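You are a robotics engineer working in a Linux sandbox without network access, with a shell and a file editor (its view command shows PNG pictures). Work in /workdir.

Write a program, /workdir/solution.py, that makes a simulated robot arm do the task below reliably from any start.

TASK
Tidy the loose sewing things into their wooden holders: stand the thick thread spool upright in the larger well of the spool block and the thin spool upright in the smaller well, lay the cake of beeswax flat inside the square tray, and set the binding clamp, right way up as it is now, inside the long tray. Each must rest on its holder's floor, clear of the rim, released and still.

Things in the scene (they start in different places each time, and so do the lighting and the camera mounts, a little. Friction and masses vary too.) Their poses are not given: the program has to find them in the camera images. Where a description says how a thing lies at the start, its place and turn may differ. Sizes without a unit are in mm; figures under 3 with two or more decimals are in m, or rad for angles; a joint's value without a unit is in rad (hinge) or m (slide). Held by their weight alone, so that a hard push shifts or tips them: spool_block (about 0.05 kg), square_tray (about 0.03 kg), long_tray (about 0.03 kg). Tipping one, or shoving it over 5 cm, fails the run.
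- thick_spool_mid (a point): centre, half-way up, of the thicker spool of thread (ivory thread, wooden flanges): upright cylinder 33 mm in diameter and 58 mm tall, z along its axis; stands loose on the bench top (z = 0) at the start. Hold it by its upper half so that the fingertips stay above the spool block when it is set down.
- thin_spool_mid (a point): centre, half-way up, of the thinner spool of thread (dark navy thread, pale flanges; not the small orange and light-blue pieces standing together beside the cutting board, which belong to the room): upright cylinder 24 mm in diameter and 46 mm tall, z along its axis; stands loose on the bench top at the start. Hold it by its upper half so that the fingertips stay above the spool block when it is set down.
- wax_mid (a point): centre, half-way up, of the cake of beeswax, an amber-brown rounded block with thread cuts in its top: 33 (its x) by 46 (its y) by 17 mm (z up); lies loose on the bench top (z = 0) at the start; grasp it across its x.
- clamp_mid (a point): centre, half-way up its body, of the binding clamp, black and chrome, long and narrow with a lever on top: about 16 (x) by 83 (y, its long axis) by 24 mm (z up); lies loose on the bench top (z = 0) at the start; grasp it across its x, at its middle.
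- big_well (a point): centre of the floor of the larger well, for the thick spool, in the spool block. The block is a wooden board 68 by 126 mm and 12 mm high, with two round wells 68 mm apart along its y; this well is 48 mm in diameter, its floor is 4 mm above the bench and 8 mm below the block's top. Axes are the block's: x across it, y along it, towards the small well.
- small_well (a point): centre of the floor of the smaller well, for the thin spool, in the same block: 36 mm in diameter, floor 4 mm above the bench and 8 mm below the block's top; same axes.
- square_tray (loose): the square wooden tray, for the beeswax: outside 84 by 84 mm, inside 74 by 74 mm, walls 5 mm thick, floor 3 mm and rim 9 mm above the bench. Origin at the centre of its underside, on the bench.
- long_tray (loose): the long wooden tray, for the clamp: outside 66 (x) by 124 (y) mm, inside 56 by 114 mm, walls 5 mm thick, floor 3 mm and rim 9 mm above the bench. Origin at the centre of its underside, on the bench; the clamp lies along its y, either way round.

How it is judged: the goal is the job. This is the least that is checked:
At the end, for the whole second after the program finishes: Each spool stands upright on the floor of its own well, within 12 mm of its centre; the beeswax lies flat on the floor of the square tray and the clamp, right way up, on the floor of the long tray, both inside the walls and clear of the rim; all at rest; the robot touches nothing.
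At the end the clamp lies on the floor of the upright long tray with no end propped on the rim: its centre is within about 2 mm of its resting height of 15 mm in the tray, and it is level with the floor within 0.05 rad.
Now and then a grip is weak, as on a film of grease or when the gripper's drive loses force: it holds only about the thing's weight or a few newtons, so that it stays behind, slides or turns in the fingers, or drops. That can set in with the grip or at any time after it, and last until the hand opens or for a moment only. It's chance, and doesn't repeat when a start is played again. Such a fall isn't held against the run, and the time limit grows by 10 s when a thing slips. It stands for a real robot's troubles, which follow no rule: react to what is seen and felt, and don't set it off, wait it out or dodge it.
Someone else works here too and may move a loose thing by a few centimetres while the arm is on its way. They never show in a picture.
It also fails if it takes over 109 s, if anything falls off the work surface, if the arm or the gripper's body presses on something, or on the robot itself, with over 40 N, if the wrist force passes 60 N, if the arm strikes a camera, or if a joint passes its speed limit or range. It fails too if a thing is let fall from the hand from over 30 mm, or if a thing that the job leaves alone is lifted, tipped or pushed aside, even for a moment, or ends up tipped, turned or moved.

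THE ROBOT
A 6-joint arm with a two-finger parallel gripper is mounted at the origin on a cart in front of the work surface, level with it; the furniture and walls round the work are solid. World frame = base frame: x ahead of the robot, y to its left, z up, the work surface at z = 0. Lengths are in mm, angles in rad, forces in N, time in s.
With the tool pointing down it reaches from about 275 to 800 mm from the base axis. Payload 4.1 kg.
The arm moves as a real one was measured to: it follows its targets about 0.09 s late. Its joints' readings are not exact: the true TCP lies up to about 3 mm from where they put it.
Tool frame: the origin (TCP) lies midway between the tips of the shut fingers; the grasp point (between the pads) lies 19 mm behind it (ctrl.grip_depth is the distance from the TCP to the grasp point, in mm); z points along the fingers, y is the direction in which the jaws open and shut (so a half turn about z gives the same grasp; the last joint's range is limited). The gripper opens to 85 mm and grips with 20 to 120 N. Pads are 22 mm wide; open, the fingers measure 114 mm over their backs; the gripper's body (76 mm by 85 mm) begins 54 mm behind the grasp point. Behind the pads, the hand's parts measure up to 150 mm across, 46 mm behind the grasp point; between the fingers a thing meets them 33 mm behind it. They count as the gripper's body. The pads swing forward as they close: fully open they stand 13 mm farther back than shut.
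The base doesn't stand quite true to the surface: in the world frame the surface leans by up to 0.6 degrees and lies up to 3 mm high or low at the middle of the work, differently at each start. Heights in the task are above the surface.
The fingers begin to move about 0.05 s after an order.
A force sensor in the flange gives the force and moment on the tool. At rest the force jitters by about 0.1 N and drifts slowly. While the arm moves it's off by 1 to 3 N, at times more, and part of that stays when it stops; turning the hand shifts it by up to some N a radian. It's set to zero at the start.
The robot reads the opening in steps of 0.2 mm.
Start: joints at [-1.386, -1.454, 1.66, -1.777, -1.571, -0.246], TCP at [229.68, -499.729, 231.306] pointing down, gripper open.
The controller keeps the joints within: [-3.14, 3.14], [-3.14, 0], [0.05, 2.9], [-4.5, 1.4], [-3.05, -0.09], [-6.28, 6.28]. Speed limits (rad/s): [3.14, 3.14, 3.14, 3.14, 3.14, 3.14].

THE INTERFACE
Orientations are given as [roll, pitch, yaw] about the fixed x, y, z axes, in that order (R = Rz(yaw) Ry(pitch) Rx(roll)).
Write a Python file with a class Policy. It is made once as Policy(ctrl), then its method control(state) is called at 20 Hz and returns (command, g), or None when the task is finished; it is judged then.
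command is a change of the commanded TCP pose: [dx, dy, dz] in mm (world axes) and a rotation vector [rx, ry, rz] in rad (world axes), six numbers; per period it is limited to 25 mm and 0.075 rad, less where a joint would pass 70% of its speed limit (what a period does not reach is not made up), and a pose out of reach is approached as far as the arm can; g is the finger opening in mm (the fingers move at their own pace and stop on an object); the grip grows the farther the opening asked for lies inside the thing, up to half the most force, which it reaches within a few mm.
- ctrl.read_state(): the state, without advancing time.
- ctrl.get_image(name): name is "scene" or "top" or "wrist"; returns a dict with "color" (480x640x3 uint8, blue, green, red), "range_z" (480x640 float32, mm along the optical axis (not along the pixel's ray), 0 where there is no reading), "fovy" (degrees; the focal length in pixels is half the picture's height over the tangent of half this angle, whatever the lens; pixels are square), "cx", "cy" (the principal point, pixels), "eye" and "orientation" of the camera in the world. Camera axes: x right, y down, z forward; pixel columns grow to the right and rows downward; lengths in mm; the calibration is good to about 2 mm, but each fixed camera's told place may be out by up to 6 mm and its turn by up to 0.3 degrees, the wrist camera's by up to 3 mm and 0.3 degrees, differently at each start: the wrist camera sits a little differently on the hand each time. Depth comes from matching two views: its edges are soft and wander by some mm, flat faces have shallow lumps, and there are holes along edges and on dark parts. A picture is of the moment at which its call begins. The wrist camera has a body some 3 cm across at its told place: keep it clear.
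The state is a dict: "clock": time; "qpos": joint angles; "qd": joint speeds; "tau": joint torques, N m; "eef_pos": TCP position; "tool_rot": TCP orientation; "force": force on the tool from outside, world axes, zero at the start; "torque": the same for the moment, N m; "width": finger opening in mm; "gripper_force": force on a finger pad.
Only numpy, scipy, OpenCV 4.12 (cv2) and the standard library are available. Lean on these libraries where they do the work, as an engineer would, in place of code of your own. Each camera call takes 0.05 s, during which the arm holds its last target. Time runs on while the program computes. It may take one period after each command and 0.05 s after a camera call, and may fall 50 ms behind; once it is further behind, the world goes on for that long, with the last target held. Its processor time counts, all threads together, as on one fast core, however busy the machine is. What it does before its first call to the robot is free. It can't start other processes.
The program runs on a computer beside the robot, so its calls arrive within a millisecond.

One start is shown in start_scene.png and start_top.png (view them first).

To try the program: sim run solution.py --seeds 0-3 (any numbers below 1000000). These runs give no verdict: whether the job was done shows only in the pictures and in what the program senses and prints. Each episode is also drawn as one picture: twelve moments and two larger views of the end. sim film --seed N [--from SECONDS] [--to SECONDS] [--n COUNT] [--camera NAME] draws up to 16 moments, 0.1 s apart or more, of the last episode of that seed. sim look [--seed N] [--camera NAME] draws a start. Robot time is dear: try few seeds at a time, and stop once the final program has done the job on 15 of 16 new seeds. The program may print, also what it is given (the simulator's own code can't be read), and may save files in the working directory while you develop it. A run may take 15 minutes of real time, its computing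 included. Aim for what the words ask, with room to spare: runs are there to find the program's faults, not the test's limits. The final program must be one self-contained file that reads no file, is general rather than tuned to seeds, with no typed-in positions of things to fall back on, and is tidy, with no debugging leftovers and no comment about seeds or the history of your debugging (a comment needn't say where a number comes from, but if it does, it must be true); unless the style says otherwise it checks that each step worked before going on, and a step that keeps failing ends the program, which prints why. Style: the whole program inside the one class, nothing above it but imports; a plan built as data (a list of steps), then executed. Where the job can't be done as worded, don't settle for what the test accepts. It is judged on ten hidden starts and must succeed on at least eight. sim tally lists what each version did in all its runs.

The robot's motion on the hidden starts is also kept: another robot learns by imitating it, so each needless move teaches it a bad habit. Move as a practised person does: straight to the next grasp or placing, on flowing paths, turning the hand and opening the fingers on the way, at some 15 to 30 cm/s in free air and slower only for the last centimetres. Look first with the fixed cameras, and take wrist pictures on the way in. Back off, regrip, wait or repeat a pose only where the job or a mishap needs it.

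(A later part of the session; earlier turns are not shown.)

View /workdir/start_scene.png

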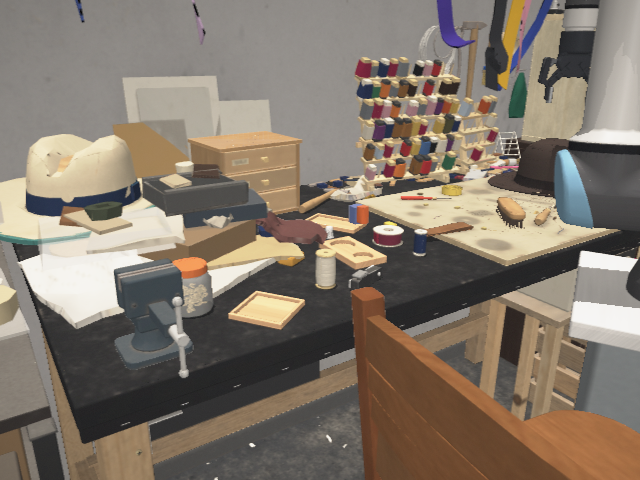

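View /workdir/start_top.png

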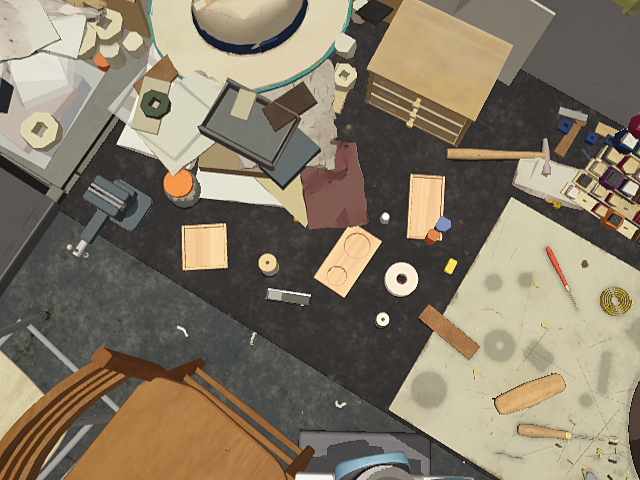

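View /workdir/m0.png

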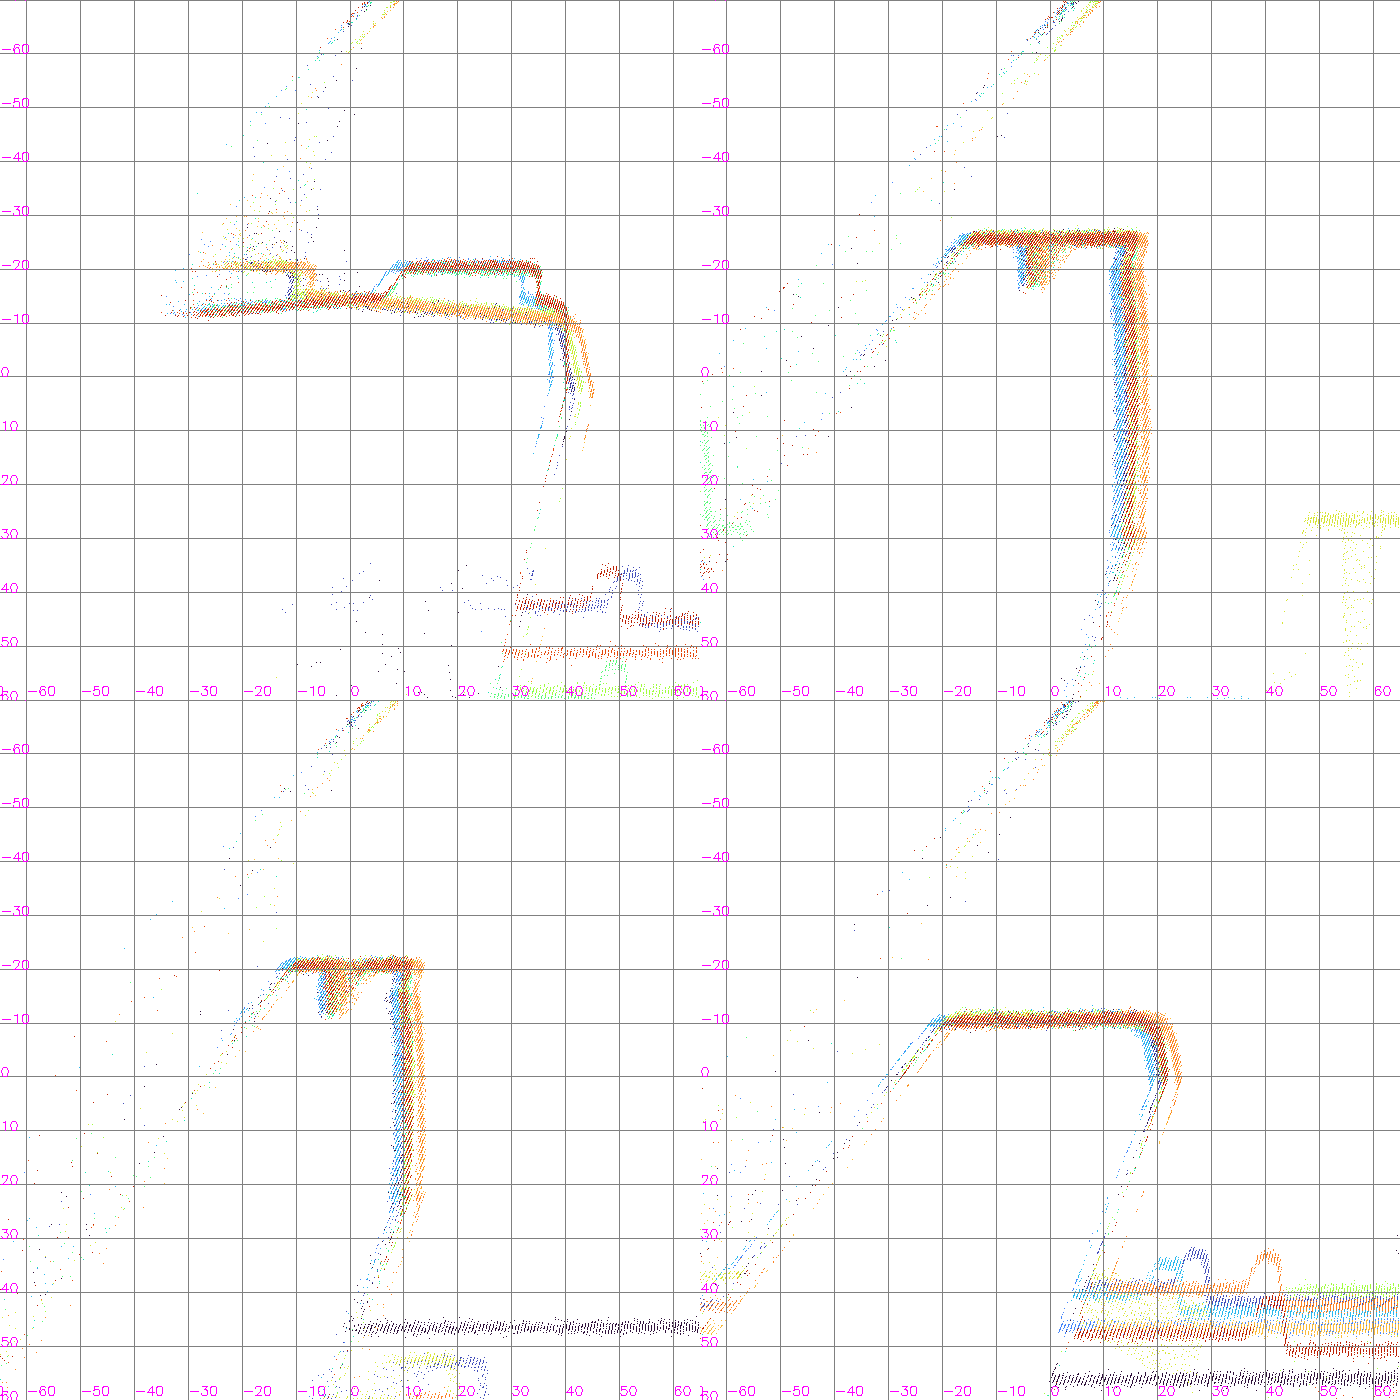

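```bash
cd /workdir; cp solution.py v1.py; python3 - <<'E'
from ed import *
between('    # size: length','    # Ranges of hue','''    # size: length, width, height; period: the turn after which it looks the same;
    # levels: heights at which it is probed; grip: height of the fingertips on it;
    # profile: its outline seen from the side, where that is not a rectangle.
    SHAPES = {
        "thick spool": dict(size=(33, 33, 58), corner=16.5, period=0, colour="ivory",
                            levels=(10, 25, 40, 55.5), grip=32),
        "thin spool": dict(size=(24, 24, 46), corner=12, period=0, colour="navy",
                           levels=(10, 21, 32, 43.5), grip=25),
        "wax": dict(size=(46, 33, 17), corner=5, period=np.pi, colour="amber",
                    levels=(5, 9, 13), grip=5,
                    profile=((-22, 0), (-22, 11), (-18, 16), (18, 16), (22, 11), (22, 0))),
        "clamp": dict(size=(83, 17, 28), corner=2, period=np.pi, colour="grey",
                      levels=(6, 12, 18), grip=7,
                      profile=((-41, 0), (-41, 17.5), (8, 22), (9, 27.5), (34, 27.5), (35, 22),
                               (41, 19), (41, 0))),
        "block": dict(size=(126, 68, 12), corner=0, period=2 * np.pi, colour="wood",
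                      levels=(1.7, 8, 11), floor=4, wells=((-32, 24), (36, 18))),
        "square tray": dict(size=(84, 84, 9), corner=0, period=np.pi / 2, colour="wood",
                            levels=(1.7, 6.5, 8), floor=3),
        "long tray": dict(size=(124, 66, 9), corner=0, period=np.pi, colour="wood",
                          levels=(1.7, 6.5, 8), floor=3),
    }
    # How a spool looks after it has fallen over.
    TOPPLED = {
        "thick spool": dict(size=(58, 32, 33), corner=2, period=np.pi, colour="ivory",
                            levels=(13, 18, 22), grip=14, toppled=True),
        "thin spool": dict(size=(46, 23, 24), corner=2, period=np.pi, colour="navy",
                           levels=(9, 13, 16), grip=12, toppled=True),
    }
    # Each item's holder, and its seat's offset along that holder.
    SEATS = {
        "thick spool": ("block", -32),
        "thin spool": ("block", 36),
        "wax": ("square tray", 0),
        "clamp": ("long tray", 0),
    }
''')
rep('''        self.state = ctrl.read_state()
''','''        self.upright = dict(self.things)
        self.toppled = {name: self.make_thing(name, shape) for name, shape in self.TOPPLED.items()}
        self.state = ctrl.read_state()
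''')
rep("    TOUCH_SPEED = 22.0\n","    CREEP_SPEED, TOUCH_SPEED = 24.0, 10.0\n")
rep("        self.climb = 0.0\n        self.opening","        self.climb = 0.0\n        self.lift_to = 0.0  # the hand goes straight up to here before it moves on\n        self.opening")
rep('''                self.plan = remedy + [s for s in self.plan if s[1:2] != (subject,)]
''','''                self.drop_steps(remedy[0][1])
                self.plan[:0] = remedy
''')
between('    @staticmethod\n    def steps_for','    def survey','''    @staticmethod
    def steps_for(name, first="pick"):
        steps = ["recover", "pick", "place", "check"]
        return [(step, name) for step in steps[steps.index(first):]]

    def drop_steps(self, name):
        self.plan = [step for step in self.plan if name not in step]

''')
rep('''        if not all(thing.sure for thing in everything):
            yield from self.peek([thing for thing in everything if not thing.sure], [self.top])
''','''        doubtful = [thing for thing in everything if not thing.sure]
        if doubtful:
            yield from self.peek(lambda views: self.find(doubtful, [self.top] + views))
''')
between('    def pick(self','    def withdraw','''    def pick(self, name):
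        thing = self.things[name]
        retry = self.steps_for(name, "recover")
        grasp = self.aim_at(thing)
        for distance in (80, 10):
            yield from self.approach(distance)
            view = self.look("wrist")
            if not (yield from self.track(thing, view)):
                return f"the {name} is not where it was", retry
            yield from self.track_others(thing, view)
            grasp = self.aim_at(thing, grasp)

        self.goal.enter = True
        if thing.shown < 0.3:
            self.goal.creep = thing.size[2] - thing.grip + 5
        rest = self.state["force"].copy()
        while not self.goal.entered or self.state["eef_pos"][2] > self.goal.position[2] + 2:
            if np.linalg.norm(self.state["force"] - rest) > 10:
                self.halt()
                return f"the hand met something on its way down to the {name}", retry
            yield

        yield from self.move_fingers(thing.size[1] - 11)
        if self.state["gripper_force"] < 15 and self.state["width"] > self.opening + 4:
            print(f"The grip on the {name} is weak: gripping again.")
            yield from self.move_fingers(thing.size[1] + 6)
            yield from self.move_fingers(thing.size[1] - 11)
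        width = self.state["width"]
        if not -7 < width - thing.size[1] < 2:
            yield from self.move_fingers(max(grasp.opening, width + 6))
            return f"the fingers closed to {width:.0f} mm, not on the {name}", retry
        self.things[name] = self.upright[name]
        self.held = SimpleNamespace(thing=self.upright[name], width=width, hold=grasp.hold)
        self.lift_to = self.bench(thing.plane, thing.pose) + thing.base + thing.size[2]

    def place(self, name):
        thing, holder = self.things[name], self.things[self.SEATS[name][0]]
        self.aim_at_seat(thing)
        for distance in (70, 10):
            yield from self.approach(distance)
            if self.dropped():
                return self.after_drop()
            view = self.look("wrist")
            if not (yield from self.track(holder, view)):
                return (yield from self.seek_holder(name, f"the {holder.name} is not where it was"))
            yield from self.measure_hold(view)
            yield from self.track_others(holder, view)
            self.aim_at_seat(thing)

        gap = yield from self.touch_down()
        if self.dropped():
            return self.after_drop()
        if gap > 4.5:
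            why = f"the {name} came down {gap:.0f} mm above the floor"
            if holder.shown < 0.3:
                return (yield from self.seek_holder(name, why))
            return why, self.steps_for(name, "place")
        thing.pose = np.append(self.seat(name), self.angles[0])
        thing.base, thing.plane, thing.views, thing.sure = holder.floor, holder.plane, [], True
        thing.placed = True
        yield from self.release()

    def check(self, name):
        """Looks at the item as the hand rises from it; all placed so far must still be seated."""
        thing = self.things[name]
        level = self.bench(thing.plane, thing.pose) + thing.base + thing.size[2] + 3
        self.set_goal([*self.position[:2], level + 40], self.angles)
        while self.state["eef_pos"][2] < level:
            yield
        if not (yield from self.track(thing, self.look("wrist"))):
            return f"the {name} does not rest in its holder", self.steps_for(name, "recover")
        for other in self.SEATS:
            if self.things[other].placed and not self.seated(other):
                return f"the {other} is off its seat", self.steps_for(other, "recover")

    def recover(self, name):
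        """Looks down on where an item was lost, and finds it anew."""
        thing = self.things[name]
        spot, thing.pose, thing.sure, thing.placed = thing.pose[:2], None, False, False
        self.opening = max(self.state["width"], thing.size[1] + 20)
        self.set_goal([*spot, 120], (self.angles[0], 0))
        yield from self.approach(8)
        while self.state["eef_pos"][2] < 112:
            yield
        views = [self.look("top"), self.look("wrist")]
        if not (yield from self.find_astray(name, views)):
            if not (yield from self.peek(lambda more: self.find_astray(name, views + more))):
                return f"cannot find the {name} in a pose it can be taken from", None
        if self.seated(name):
            self.things[name].placed = True
            self.drop_steps(name)

''')
between('    def withdraw','    def dropped(','''    def withdraw(self):
        self.set_goal(self.position + (0, 0, 30), self.angles)
        while abs(self.climb) > 5 or self.position[2] < self.goal.position[2] - 1:
            yield

    # ------------------------------------------------------------------ parts of steps

    def peek(self, search):
        """Sweeps the tilted wrist camera past the cloth until a search of its pictures succeeds."""
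        tilt, distance, height = 0.9, 310, 115
        views = []
        for bearing in (1.0, 0.55, 0.1):
            angles = np.array([self.HOME_YAW + bearing, tilt])
            eye = np.append(self.cloth - distance * self.heading(bearing), height)
            self.set_goal(eye - self.rotation(angles).apply(self.CAMERA), angles)
            yield from self.approach(25)
            views.append(self.look("wrist"))
            yield from self.register(views[-1])
            if (yield from search(views)):
                return True
        return False

    def seek_holder(self, name, why):
        holder = self.things[self.SEATS[name][0]]
        yield from self.peek(lambda views: self.find([holder], list(views)))
        return why, None if holder.pose is None else self.steps_for(name, "place")

    def approach(self, distance):
        while self.distance_to_goal() > distance and not self.dropped():
            yield

    def touch_down(self):
        """Lowers the held item until it is felt to rest; returns how far above the floor."""
        floor = self.goal.position[2]
        self.goal.position[2] -= 3
        self.goal.enter, self.goal.creep = True, 12
        forces = []
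        while not self.dropped():
            height = self.state["eef_pos"][2] - floor
            force = self.state["force"][2]
            pressed = len(forces) > 2 and force - np.median(forces[-8:]) > 3.5
            if self.goal.entered and (pressed or height < -2.7):
                self.halt()
                return height
            forces.append(force)
            yield

    def release(self):
        self.opening = self.held.width + 12
        self.held = None
        for _ in range(10):
            yield
            if self.state["width"] > self.opening - 5:
                return

    def move_fingers(self, opening):
        self.opening, widths = opening, []
        while len(widths) < 5 or (np.ptp(widths[-3:]) > 0.3 and len(widths) < 25):
            yield
            widths.append(self.state["width"])

''')
between('    def after_drop','    def crowding(','''    def after_drop(self):
        thing, self.held = self.held.thing, None
        thing.pose = np.append(self.state["eef_pos"][:2], 0)
        return f"the {thing.name} slipped from the fingers", self.steps_for(thing.name, "recover")

    def seat(self, name):
        holder, offset = self.SEATS[name]
        pose = self.things[holder].pose
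        return pose[:2] + offset * self.heading(pose[2])

    def seated(self, name):
        """Whether an item stands on its holder's floor, inside the walls."""
        thing, holder = self.things[name], self.things[self.SEATS[name][0]]
        inside = self.hollow(holder, *self.local(holder.pose, *self.model_points(thing)[:, :2].T)).max() < 2
        near = np.linalg.norm(thing.pose[:2] - self.seat(name)) < 25
        return inside and near and not thing.toppled and abs(thing.base - holder.floor) < 3.5

    # ------------------------------------------------------------------ grasps
    # A hold is (lean, ahead, up): the tilt of the hand at which the item is upright, and where
    # the middle of its underside then lies from the TCP, towards the camera's side and upwards.

    def aim_at(self, thing, earlier=None):
        grasp = self.choose_grasp(thing, self.points_around(thing), earlier.angles[0] if earlier else None)
        self.set_goal(grasp.position, grasp.angles)
        self.opening = grasp.opening
        return grasp

    def choose_grasp(self, thing, points, yaw_so_far=None):
        """The turn of the hand and the opening that leave the most room for the least turning."""
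        spot = thing.pose[:2]
        position = np.append(spot, self.bench(thing.plane, spot) + thing.base + thing.grip)
        start = self.angles[0] if yaw_so_far is None else yaw_so_far
        holds = {0: (0, 0, -thing.grip)}
        if thing.toppled:
            # Taken at a slant, a quarter turn to the opposite slant stands the spool up.
            below_axis = thing.size[2] / 2 - thing.grip
            holds = {-side * np.pi / 4: (side * np.pi / 4, side * below_axis, -thing.size[0] / 2)
                     for side in (1, -1)}
        options = []
        for yaw, (tilt, hold) in itertools.product(self.yaws(thing.pose[2], thing.period), holds.items()):
            for play in (20, 14, 9):
                opening = thing.size[1] + play
                crowding = self.crowding(points, position, (yaw, tilt), opening)
                cost = crowding + 0.3 * (20 - play) + self.effort(position, (yaw, tilt), start) + 2 * (tilt > 0)
                options.append(SimpleNamespace(cost=cost, crowding=crowding, position=position,
                                               angles=(yaw, tilt), opening=opening, hold=np.array(hold, float)))
                if crowding == 0:
                    break
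        return min(options, key=lambda option: option.cost)

    def aim_at_seat(self, thing):
        """Aims to set the item down level, as far as that keeps the fingertips off the floor."""
        holder = self.things[self.SEATS[thing.name][0]]
        spot = self.seat(thing.name)
        for tilt in np.linspace(np.clip(self.held.hold[0], -0.9, 0.9), 0, 10):
            ahead, below = self.hang(tilt)
            if below - 11 * abs(np.sin(tilt)) > 3:
                break
        height = self.bench(holder.plane, spot) + holder.floor + below
        points = self.points_around(thing, holder)
        options = []
        for yaw in self.yaws(holder.pose[2], holder.period if thing.period else 0):
            position = np.append(spot - ahead * self.heading(yaw), height)
            cost = (self.crowding(points, position, (yaw, tilt), thing.size[1] + 12)
                    + self.effort(position, (yaw, tilt), self.angles[0]) + 2 * abs(yaw - self.HOME_YAW))
            options.append((cost, position, (yaw, tilt)))
        self.set_goal(*min(options, key=lambda option: option[0])[1:])

    def hang(self, tilt):
        """At a tilt of the hand: how far ahead of the TCP the item's underside is, and how far below."""
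        lean, ahead, up = self.held.hold
        cos, sin = np.cos(tilt - lean), np.sin(tilt - lean)
        return ahead * cos + up * sin, ahead * sin - up * cos + self.held.thing.size[0] / 2 * abs(sin)

    def measure_hold(self, view):
        """Fits the held item's profile between the fingers, in case it has slid or turned."""
        held = self.held
        tool = view.axes @ self.camera_mount
        points = self.cloud(view, 3)[self.coloured(view, held.thing.colour)[::3, ::3] & (view.height[::3, ::3] > 6)]
        x, y, z = (np.einsum("ij,jk->ik", points - view.eye, tool) + self.CAMERA).T
        near = np.flatnonzero((abs(y) < 0.2 * held.width) & (abs(x) < 50) & (z > -42) & (z < held.thing.grip + 20))
        if len(near) < 25:
            return
        near = near[::len(near) // 80 + 1]
        x, z = x[near], z[near]

        def misfit(profile, lean, ahead, up):
            cos, sin = np.cos(lean), np.sin(lean)
            i, j = cos * x - sin * z - ahead + 100.5, -sin * x - cos * z - up + 100.5
            return profile[np.clip(i, 0, 199).astype(int), np.clip(j, 0, 199).astype(int)].mean(axis=-1)

        least = min(misfit(profile, *held.hold) for profile in held.thing.profiles) - 0.4
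        if least < 1.0:
            return
        for spans, steps in (((1.2, 20, 24), (0.1, 4, 3)), ((0.1, 4, 3), (0.02, 1, 1))):
            axes = [mid + np.arange(-span, span + step / 2, step) for mid, span, step in zip(held.hold, spans, steps)]
            holds = np.stack(np.meshgrid(*axes), axis=-1).reshape(-1, 3)
            change = abs(holds - held.hold) @ (0.2, 0.005, 0.005)
            for profile in held.thing.profiles:
                costs = misfit(profile, *holds.T[..., None]) + change
                if costs.min() < min(least, 2.2):
                    least, held.hold = costs.min(), holds[costs.argmin()]
                yield from self.breathe()

    def yaws(self, direction, period):
        """Turns of the hand that line up with a direction; any turn if the period is 0."""
        if not period:
            return self.HOME_YAW + np.radians(np.arange(-90, 91, 15))
        yaws = direction + period * np.arange(-12, 12)
        return yaws[abs(yaws - self.HOME_YAW) < 2.0]

    def effort(self, position, angles, start):
        """The cost of turning the hand there, and of a tilt that takes the wrist out of its reach."""
        wrist = np.linalg.norm(position[:2] + 260 * np.sin(angles[1]) * self.heading(angles[0]))
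        return (abs(angles[0] - start) + 1.2 * abs(angles[0] - self.HOME_YAW)
                + max(wrist - self.REACH, 300 - wrist, 0))

''')
rep('''                                    enter=False, entered=False, creep=0)
''','''                                    enter=False, entered=False, creep=0)
        self.map_obstacles()
''')
between('    def safe_heights','    def steer(','''    def safe_heights(self, spots, angles):
        """The lowest TCP height at each spot and turn that clears the obstacles with hand and load."""
        half = max(self.opening, self.state["width"]) / 2
        yaw, cos, sin = angles[:, 0], np.cos(angles[:, 1]), np.sin(angles[:, 1])
        forward, sideways = self.heading(yaw).T, -self.heading(yaw + np.pi / 2).T
        # Discs round the fingers, their links, the body and the camera: x, y, back, depth, radius.
        discs = ((0, 0, 0, 11, half + 26), (0, 0, 42, 18, half + 48), (0, 0, 73, 38, 85),
                 (*self.CAMERA[:2], 118, 5, 60))
        parts = [(spots + (x * cos + back * sin)[:, None] * forward + y * sideways,
                  back * cos - x * sin - depth * abs(sin), radius) for x, y, back, depth, radius in discs]
        if self.held:
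            ahead, below = self.hang(angles[:, 1])
            parts.append((spots + ahead[:, None] * forward, -below, self.held.thing.size[0] / 2 + 14))
        needs = []
        for centres, above, radius in parts:
            x, y, z = self.obstacles
            near = ((x > centres[:, 0].min() - radius) & (x < centres[:, 0].max() + radius)
                    & (y > centres[:, 1].min() - radius) & (y < centres[:, 1].max() + radius))
            under = (centres[:, :1] - x[near]) ** 2 + (centres[:, 1:] - y[near]) ** 2 < radius ** 2
            needs.append((under * z[near]).max(axis=1, initial=0) - above)
        return np.max(needs, axis=0) + self.MARGIN

''')
rep('''            shares = np.linspace(0, 1, int(min(across / 12, 24)) + 2)
            needs = self.safe_heights(self.position[:2] + shares[:, None] * way[:2])
''','''            shares = np.linspace(0, 1, int(min(length / 12, 24)) + 2)
            needs = self.safe_heights(self.position[:2] + np.outer(shares, way[:2]),
                                      self.angles + np.outer(shares, way[2:] / lever))
            if self.position[2] < self.lift_to:
                needs[0] = max(needs[0], self.lift_to + self.MARGIN / 2)
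            else:
                self.lift_to = 0.0
''')
rep('''        across = np.linalg.norm(way[:2])
        length = max(across, np.linalg.norm(way[2:]), 1e-6)''','''        length = max(np.linalg.norm(way[:2]), np.linalg.norm(way[2:]), 1e-6)''')
rep('''            speed = min(speed, max(self.TOUCH_SPEED, self.braking_speed(max(-rise - goal.creep, 0))))
''','''            creep = self.TOUCH_SPEED if self.held and -rise < 4.5 else self.CREEP_SPEED
            speed = min(speed, max(creep, self.braking_speed(max(-rise - goal.creep, 0))))
''')
between('    def map_obstacles','    # ------------------------------------------------------------------ pictures','''    def map_obstacles(self):
        """What to fly over. Tall items still on the bench get a wide berth: they may be moved."""
        held = self.held and self.held.thing
        parts = [self.points_around(held)[:, :3]]
        ring = self.heading(np.linspace(0, 2 * np.pi, 16)).T
        for thing in self.things.values():
            if thing is not held and thing.pose is not None and not thing.placed and thing.size[2] > 40:
                parts.append(np.column_stack([thing.pose[:2] + (thing.radius + 25) * ring, [thing.size[2]] * 16]))
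        self.obstacles = np.vstack(parts).T.copy()

''')
rep('''        self.camera_offset = np.zeros(3)
''','''        self.camera_offset, self.camera_mount = np.zeros(3), None
''')
rep('''        points = self.cloud(view, 1)[''','''        self.camera_mount = view.axes.T @ tool.as_matrix()
        points = self.cloud(view, 1)[''')
rep('''        tool = view.axes @ self.camera_mount
''','')
rep('''        x, y, z = (np.einsum("ij,jk->ik", points - view.eye, tool) + self.CAMERA).T
''','''        x, y, z = view.tool.inv().apply(points - view.tcp).T
''')
rep("self.camera_offset, self.camera_mount = np.zeros(3), None","self.camera_offset = np.zeros(3)")
rep("        self.camera_mount = view.axes.T @ tool.as_matrix()\n","")
rep('''        image = self.ctrl.get_image(camera)
''','''        state = self.ctrl.read_state()
        image = self.ctrl.get_image(camera)
''')
rep('''            hsv=cv2.cvtColor(image["color"], cv2.COLOR_BGR2HSV))''','''            hsv=cv2.cvtColor(image["color"], cv2.COLOR_BGR2HSV),
            tcp=np.array(state["eef_pos"]), tool=Rotation.from_euler("xyz", state["tool_rot"]))''')
rep('''        tool = Rotation.from_euler("xyz", self.state["tool_rot"])
''','')
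rep('''tool.inv().apply(points - self.state["eef_pos"]).T''','''view.tool.inv().apply(points - view.tcp).T''')
rep("view.axes.T @ tool.apply(","view.axes.T @ view.tool.apply(")
rep('''            self.registered = True
''','''            self.registered = view.tool.apply((0, 0, 1))[2] < -0.95  # a slanted look sees too little
''')
rep("if thing.sure and len(shifts) < 4:","if thing.sure and len(shifts) < 4 and not any(seen.wrist for seen in thing.views):")
rep('''views=[],
                                **{"floor": 0, "wells": (), **shape})''','''views=[],
                                shown=0, placed=False, **{"floor": 0, "wells": (), "toppled": False, **shape})''')
rep('''        thing.cells = cells
''','''        thing.cells = cells
        half, top = thing.size[0] / 2 - 0.5, thing.size[2]
        profile = np.array(shape.get("profile", ((-half, 0), (-half, top), (half, top), (half, 0))))
        thing.profiles = [self.distance_map(profile * (side, 1)) for side in ((1, -1) if "profile" in shape else (1,))]
''')
rep('''    @staticmethod
    def local(''','''    @staticmethod
    def distance_map(polygon):
        """Distances to a polygon's edges, up to 4 mm, on a grid of millimetres centred on (100, 100)."""
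        canvas = np.ones((200, 200), np.uint8)
        cv2.polylines(canvas, [np.round(polygon[:, ::-1] + 100).astype(np.int32)], True, 0)
        return np.minimum(cv2.distanceTransform(canvas, cv2.DIST_L2, 3), 4)

    @staticmethod
    def local(''')
between('''            hollow = edge + 5''','        ring = (1','''            relief = inside * np.clip(2 * self.hollow(thing, along, across) / softness, -1, 1)
''')
rep('''    def template(self''','''    def hollow(self, holder, along, across):
        """Signed distance from the inner walls of a holder, negative over its floor."""
        if holder.wells:
            return np.min([np.hypot(along - at, across) - radius for at, radius in holder.wells], axis=0)
        return self.outline(holder, along, across) + 5

    def template(self''')
rep("sure=plausible and doubt < 7 and shown > least)","sure=plausible and doubt < (14 if shown > 0.7 else 7) and shown > least)")
rep('''                choices.append([None] + (yield from self.candidates(thing, views)))''','''                known = [other for other in self.things.values() if other.sure]
                choices.append([None] + (yield from self.candidates(thing, views, known)))''')
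rep('''                    self.forget_in_scenery(fit.thing)
''','''                    self.forget_in_scenery(fit.thing)
        return all(thing.sure for thing in wanted)

    def find_astray(self, name, views):
        """Searches for a lost item, upright or toppled, on the bench or in or on a holder."""
        known = [other for other in self.things.values() if other.sure and not other.floor and other.name != name]
        found = []
        for form in filter(None, (self.upright[name], self.toppled.get(name))):
            for base in (0, 4, 12):
                form.base = base
                for fit in (yield from self.candidates(form, views, known)):
                    if fit.sure and fit.score > 0.12 * form.area:
                        found.append((fit.score / form.area - 0.005 * base, base, fit))
        if not found:
            return False
        _, base, fit = max(found, key=lambda entry: entry[0])
        thing = self.things[name] = fit.thing
        thing.base, thing.sure = base, True
        yield from self.settle(thing, fit.pose, views)
        # Its top tells what it rests on.
        xs, ys = self.window(thing.pose, int(thing.radius), self.CELL)
        height, match, _ = self.probe(views[-1], xs, ys, base + thing.size[2], thing.colour)
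        top = match & (self.outline(thing, *self.local(thing.pose, xs[:, None], ys)) < -2)
        top &= abs(height - base - thing.size[2]) < 9
        if top.sum() > 20:
            thing.base = max(np.percentile(height[top], 90) - thing.size[2], 0)
        return True
''')
rep("def candidates(self, thing, views):","def candidates(self, thing, views, known):")
rep("""        known = [other for other in self.things.values() if other.sure]
        evidence""","        evidence")
between('    def track(self','    def breathe','''    def compare(self, thing, view):
        """Whether a picture agrees with the thing's pose, and what share of the thing it shows."""
        xs, ys = self.window(thing.pose, int(thing.radius + 12), self.CELL)
        edge = self.outline(thing, *self.local(thing.pose, xs[:, None], ys))
        evidence = self.evidence(thing, [view], xs, ys)
        shown, absent = evidence[edge < -3, :2].mean(axis=0)
        stray = evidence[(edge > 5) & (edge < 10), 0].mean()
        return absent < 0.04 + 0.2 * shown and stray < 0.08, shown

    def neighbours(self, thing):
        """The things that this one cannot overlap."""
        held = self.held and self.held.thing
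        return [other for other in self.things.values() if other is not thing and other is not held
                and other.pose is not None and bool(other.floor) == bool(thing.floor)]

    def track(self, thing, view):
        """Updates a thing from a new picture. False if it has gone and is not found nearby."""
        yield from self.register(view)
        fit = yield from self.match(thing, [view], thing.pose, self.neighbours(thing))
        stayed, thing.shown = self.compare(thing, view)
        if fit.sure and (fit.shown > 0.3 or not stayed):
            yield from self.settle(thing, fit.pose, [view])
            thing.shown = fit.shown
        elif stayed and thing.shown > 0.03:
            yield from self.settle(thing, thing.pose, thing.views[-3:] + [view])
        elif stayed:
            thing.plane = view.plane
        return fit.sure or stayed

    def track_others(self, subject, view):
        """Follows any other thing that the picture clearly shows to have been moved."""
        held = self.held and self.held.thing
        for thing in self.things.values():
            if thing is not subject and thing is not held and not self.compare(thing, view)[0]:
                fit = yield from self.match(thing, [view], thing.pose, self.neighbours(thing))
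                if fit.sure and fit.shown > 0.4:
                    yield from self.settle(thing, fit.pose, [view])

''')
save()
E
python3 - <<'E'
s=open('/workdir/tail.txt').read()
s=s.replace("        yield from Base.find(s, wanted, views)\n","        r = yield from Base.find(s, wanted, views)\n").replace("for t in wanted])\n","for t in wanted]); return r\n")
s=s.replace("    def touch_down(s):","""    def measure_hold(s, v):
        old = s.held.hold.copy(); yield from Base.measure_hold(s, v)
        if (old != s.held.hold).any(): s.say('  HOLD', old, s.held.hold.round(2)); print('HOLD', s.state['clock'], s.held.hold.round(2))
    def find_astray(s, n, v):
        r = yield from Base.find_astray(s, n, v); t = s.things[n]; s.say('  astray', r, t.pose, t.toppled, t.base); return r
    def track_others(s, t, v):
        old = {n: x.pose.copy() for n, x in s.things.items()}; yield from Base.track_others(s, t, v)
        for n, x in s.things.items():
            if (old[n] != x.pose).any(): s.say('  OTHER', n, (x.pose - old[n]).round(1))
    def touch_down(s):""")
s=s.replace("s.rec['pics'][1]['eye'][0]","s.rec['pics'][1]['eye'][0]")
open('/workdir/tail.txt','w').write(s)
E
bash go.sh 7-12 v | cut -c1-300 | grep -vE "track .* True .*True|^[0-9.]+ (check|schedule|survey)"
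```

```text
seed 7: ran (25.9 s)
  peaks (forces smoothed over 0.04 s; joint_speed as a share of its limit): {'wrist_N': 12.61, 'joint_speed': 0.61}
  printed:
    All four things are in their holders.
    REC r341242
0.90   find [('thick spool', [411.7, 161.5, 0.0], True), ('thin spool', [480.9, 174.1, 0.0], True), ('wax', [539.3, 122.5, 0.0], True), ('clamp', [493.8, 233.0, 3.1], True), ('block', [641.9, -27.0, 2.9], True), ('square tray', [634.2, 117.0, 0.1], False), ('long tray', [558.3, 311.6, 3.1], True)]
3.50   find [('square tray', [632.9, 117.0, 0.1], True)]
3.55 pick thin spool [592. -43.  89.] [-2.14  0.9 ] w 85.0
6.05 place thin spool [482. 174.  27.] [-3.14  0.  ] w 21.2
8.55   touch 0.18318770595580958
9.05 pick wax [607. -20.  75.] [-3.14  0.  ] w 33.3
11.10 place wax [540. 123.   7.] [-3.1  0. ] w 29.2
11.70   track square tray True [0. 0. 0.] doubt 102.8 shown 0.01 abs 0.00 False bench 2.9
13.35   touch 0.3218477420133645
13.75   track wax True [0. 0. 0.] doubt 122.5 shown 0.00 abs 0.00 False bench 2.8
13.75 pick clamp [633. 117.  40.] [-3.04  0.  ] w 41.3
16.10 place clamp [494. 234.  10.] [-3.22  0.  ] w 14.3
18.00   touch 0.20773293275774485
18.50 pick thick spool [557. 312.  58.] [-3.2  0. ] w 26.4
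20.70 place thick spool [412. 162.  34.] [-3.14  0.  ] w 30.8
23.55   touch 0.1712112374836039
24.05 withdraw  [673. -34.  83.] [-3.14  0.  ] w 42.8
seed 8: ran (27.85 s)
  peaks (forces smoothed over 0.04 s; joint_speed as a share of its limit): {'wrist_N': 10.24, 'joint_speed': 0.56}; upsets: ['thick_spool was moved 16 mm at 3.9 s']
  printed:
    All four things are in their holders.
    REC r326422
0.95   find [('thick spool', [430.9, 48.9, 0.0], True), ('thin spool', [485.6, 97.2, 0.0], True), ('wax', [426.6, 123.3, 1.1], True), ('clamp', [535.7, 65.1, 1.5], True), ('block', [600.8, 292.6, 2.9], True), ('square tray', [658.5, 57.4, -0.0], False), ('long tray', [580.8, 174.9, 3.1], True)]
3.50   find [('square tray', [661.2, 59.8, -0.0], True)]
3.55 pick thin spool [591. -47.  89.] [-2.14  0.9 ] w 85.0
4.55   OTHER thick spool [10.6 13.5  0. ]
6.05 place thin spool [488. 102.  26.] [-3.14  0.  ] w 21.4
8.55   touch 0.33135882571812303
9.05 pick wax [568. 304.  73.] [-3.14  0.  ] w 33.5
11.50 place wax [429. 127.   6.] [-1.99  0.  ] w 29.4
14.35   touch 0.42330573278496963
14.75 pick clamp [661.  60.  37.] [-1.61  0.  ] w 41.5
16.75 place clamp [538.  68.   8.] [-1.72  0.  ] w 14.3
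19.80   touch 0.2541796074606353
20.30 pick thick spool [583. 178.  54.] [-3.21  0.  ] w 26.4
22.55 place thick spool [444.  64.  33.] [-3.14  0.  ] w 30.8
24.35   OTHER clamp [2.  1.5 0. ]
25.45   touch 0.29085676298849705
25.95 withdraw  [634. 289.  86.] [-3.14  0.  ] w 42.8
seed 9: ran (25.3 s)
  peaks (forces smoothed over 0.04 s; joint_speed as a share of its limit): {'wrist_N': 10.0, 'joint_speed': 0.54}; upsets: ['thick_spool was moved 22 mm at 2.9 s']
  printed:
    All four things are in their holders.
    REC r329605
0.85   find [('thick spool', [549.9, 55.7, 0.0], True), ('thin spool', [426.9, 38.3, 0.0], True), ('wax', [428.5, 201.8, 1.7], True), ('clamp', [478.5, 133.9, 1.1], True), ('block', [662.7, -31.4, 3.2], True), ('square tray', [607.7, 175.4, 0.2], True), ('long tray', [529.6, 293.3, 3.0], True)]
0.90 pick thin spool [ 230. -500.  231.] [-1.14  0.  ] w 85.0
4.30 place thin spool [422.  35.  26.] [-3.14  0.  ] w 21.4
5.35   track block True [1.1 0.6 1. ] doubt 7.2 shown 0.27 abs 0.00 False bench -0.6
5.40   OTHER thick spool [-15.8 -11.1   0. ]
6.70   touch 0.2771629234030186
7.20 pick clamp [621. -32.  73.] [-3.14  0.  ] w 33.5
9.50 place clamp [472. 132.   7.] [-1.98  0.  ] w 14.3
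11.95   touch 0.2434104414511573
12.45 pick wax [522. 292.  53.] [-3.26  0.  ] w 26.4
14.80 place wax [423. 202.   5.] [-4.57  0.  ] w 29.4
17.85   touch 0.3772156839527607
18.25 pick thick spool [602. 174.  36.] [-3.01  0.  ] w 41.5
20.65 place thick spool [526.  43.  32.] [-3.14  0.  ] w 30.8
22.95   touch 0.3708961631938408
23.45 withdraw  [688. -32.  81.] [-3.14  0.  ] w 42.8
seed 10: ran (24.5 s)
  peaks (forces smoothed over 0.04 s; joint_speed as a share of its limit): {'wrist_N': 8.95, 'joint_speed': 0.51}
  printed:
    All four things are in their holders.
    REC r344771
0.95   find [('thick spool', [507.4, 89.8, 0.0], True), ('thin spool', [572.7, 65.6, 0.0], True), ('wax', [426.0, 147.3, 2.6], True), ('clamp', [432.3, 13.3, 1.5], True), ('block', [630.8, -63.9, 3.1], True), ('square tray', [572.0, 275.9, 0.1], True), ('long tray', [569.2, 167.5, 3.1], True)]
1.00 pick clamp [ 230. -500.  231.] [-1.14  0.  ] w 85.0
4.40 place clamp [433.  10.   7.] [-1.66  0.  ] w 14.5
5.95   track long tray True [ 0.7 -1.   0.4] doubt 7.2 shown 0.48 abs 0.00 False bench -0.0
7.45   touch 0.4220798762080129
7.95 pick wax [570. 166.  54.] [-3.18  0.  ] w 26.5
10.10 place wax [428. 146.   6.] [-3.72  0.  ] w 29.9
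12.25   touch 0.4979016130936529
12.65 pick thick spool [571. 274.  36.] [-3.03  0.  ] w 42.0
14.80 place thick spool [510.  88.  32.] [-3.14  0.  ] w 30.8
17.30   touch 0.2504319548434921
17.80 pick thin spool [663. -67.  80.] [-3.14  0.  ] w 42.8
19.80 place thin spool [575.  64.  25.] [-3.14  0.  ] w 21.4
22.15   touch 0.2305357708014526
22.65 withdraw  [596. -65.  72.] [-2.36  0.  ] w 33.5
seed 11: ran (25.65 s)
  peaks (forces smoothed over 0.04 s; joint_speed as a share of its limit): {'wrist_N': 10.84, 'joint_speed': 0.56}
  printed:
    All four things are in their holders.
    REC r318518
0.85   find [('thick spool', [411.3, 16.9, 0.0], True), ('thin spool', [617.1, 98.3, 0.0], True), ('wax', [407.4, 191.7, 1.3], True), ('clamp', [436.5, 99.3, -0.0], True), ('block', [577.9, 288.1, 3.1], True), ('square tray', [648.5, -130.3, 1.5], True), ('long tray', [567.2, 177.8, 0.0], True)]
0.90 pick thick spool [ 230. -500.  231.] [-1.14  0.  ] w 85.0
2.95   OTHER wax [ 7.5 -0.1  0. ]
4.35 place thick spool [421.  17.  29.] [-3.14  0.  ] w 30.8
7.40   touch 0.2669206778264481
7.90 pick clamp [620. 291.  79.] [-3.14  0.  ] w 42.8
10.35 place clamp [448. 102.   4.] [-3.1  0. ] w 14.5
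11.15   OTHER thick spool [-1.5  0.8  0. ]
12.70   touch -0.134648348319784
13.20 pick thin spool [577. 180.  51.] [-3.13  0.  ] w 26.5
15.05 place thin spool [625. 100.  23.] [-3.14  0.  ] w 21.4
17.50   touch 0.19921686781040293
18.00 pick wax [552. 290.  70.] [-3.14  0.  ] w 33.5
20.35 place wax [417. 193.   1.] [-1.81  0.  ] w 29.6
23.40   touch 0.29603632710309924
23.80 withdraw  [ 658. -130.   34.] [-3.25  0.  ] w 41.7
seed 12: ran (25.25 s)
  peaks (forces smoothed over 0.04 s; joint_speed as a share of its limit): {'wrist_N': 11.58, 'joint_speed': 0.42}
  printed:
    All four things are in their holders.
    REC r318385
0.80   find [('thick spool', [472.8, 94.6, 0.0], True), ('thin spool', [463.6, 270.3, 0.0], True), ('wax', [431.5, 32.0, 1.6], True), ('clamp', [432.4, 159.0, 1.5], True), ('block', [653.2, -51.4, 3.3], True), ('square tray', [583.4, 65.2, 1.5], True), ('long tray', [544.0, 183.5, 0.0], True)]
0.85 pick wax [ 230. -500.  231.] [-1.14  0.  ] w 85.0
4.40 place wax [434.  28.   8.] [-1.52  0.  ] w 28.9
6.85   touch 0.39237465301946983
7.25 pick clamp [584.  62.  40.] [-1.68  0.  ] w 41.0
9.55 place clamp [433. 158.   9.] [-1.64  0.  ] w 14.3
12.40   touch 0.4971868904032295
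12.90 pick thin spool [544. 181.  57.] [-3.12  0.  ] w 26.4
14.75 place thin spool [465. 268.  27.] [-3.14  0.  ] w 21.2
17.80   touch 0.25595919266582
18.30 pick thick spool [619. -61.  78.] [-2.62  0.  ] w 33.3
20.45 place thick spool [476.  90.  35.] [-3.14  0.  ] w 30.6
22.90   touch 0.22407102397670542
23.40 withdraw  [686. -49.  87.] [-3.14  0.  ] w 42.7
seed 7 drawn, picture: /workdir/pics/film_29_7.png
seed 8 drawn, picture: /workdir/pics/film_29_8.png
seed 9 drawn, picture: /workdir/pics/film_29_9.png
seed 10 drawn, picture: /workdir/pics/film_29_10.png
seed 11 drawn, picture: /workdir/pics/film_29_11.png
seed 12 drawn, picture: /workdir/pics/film_29_12.png
6 run
```

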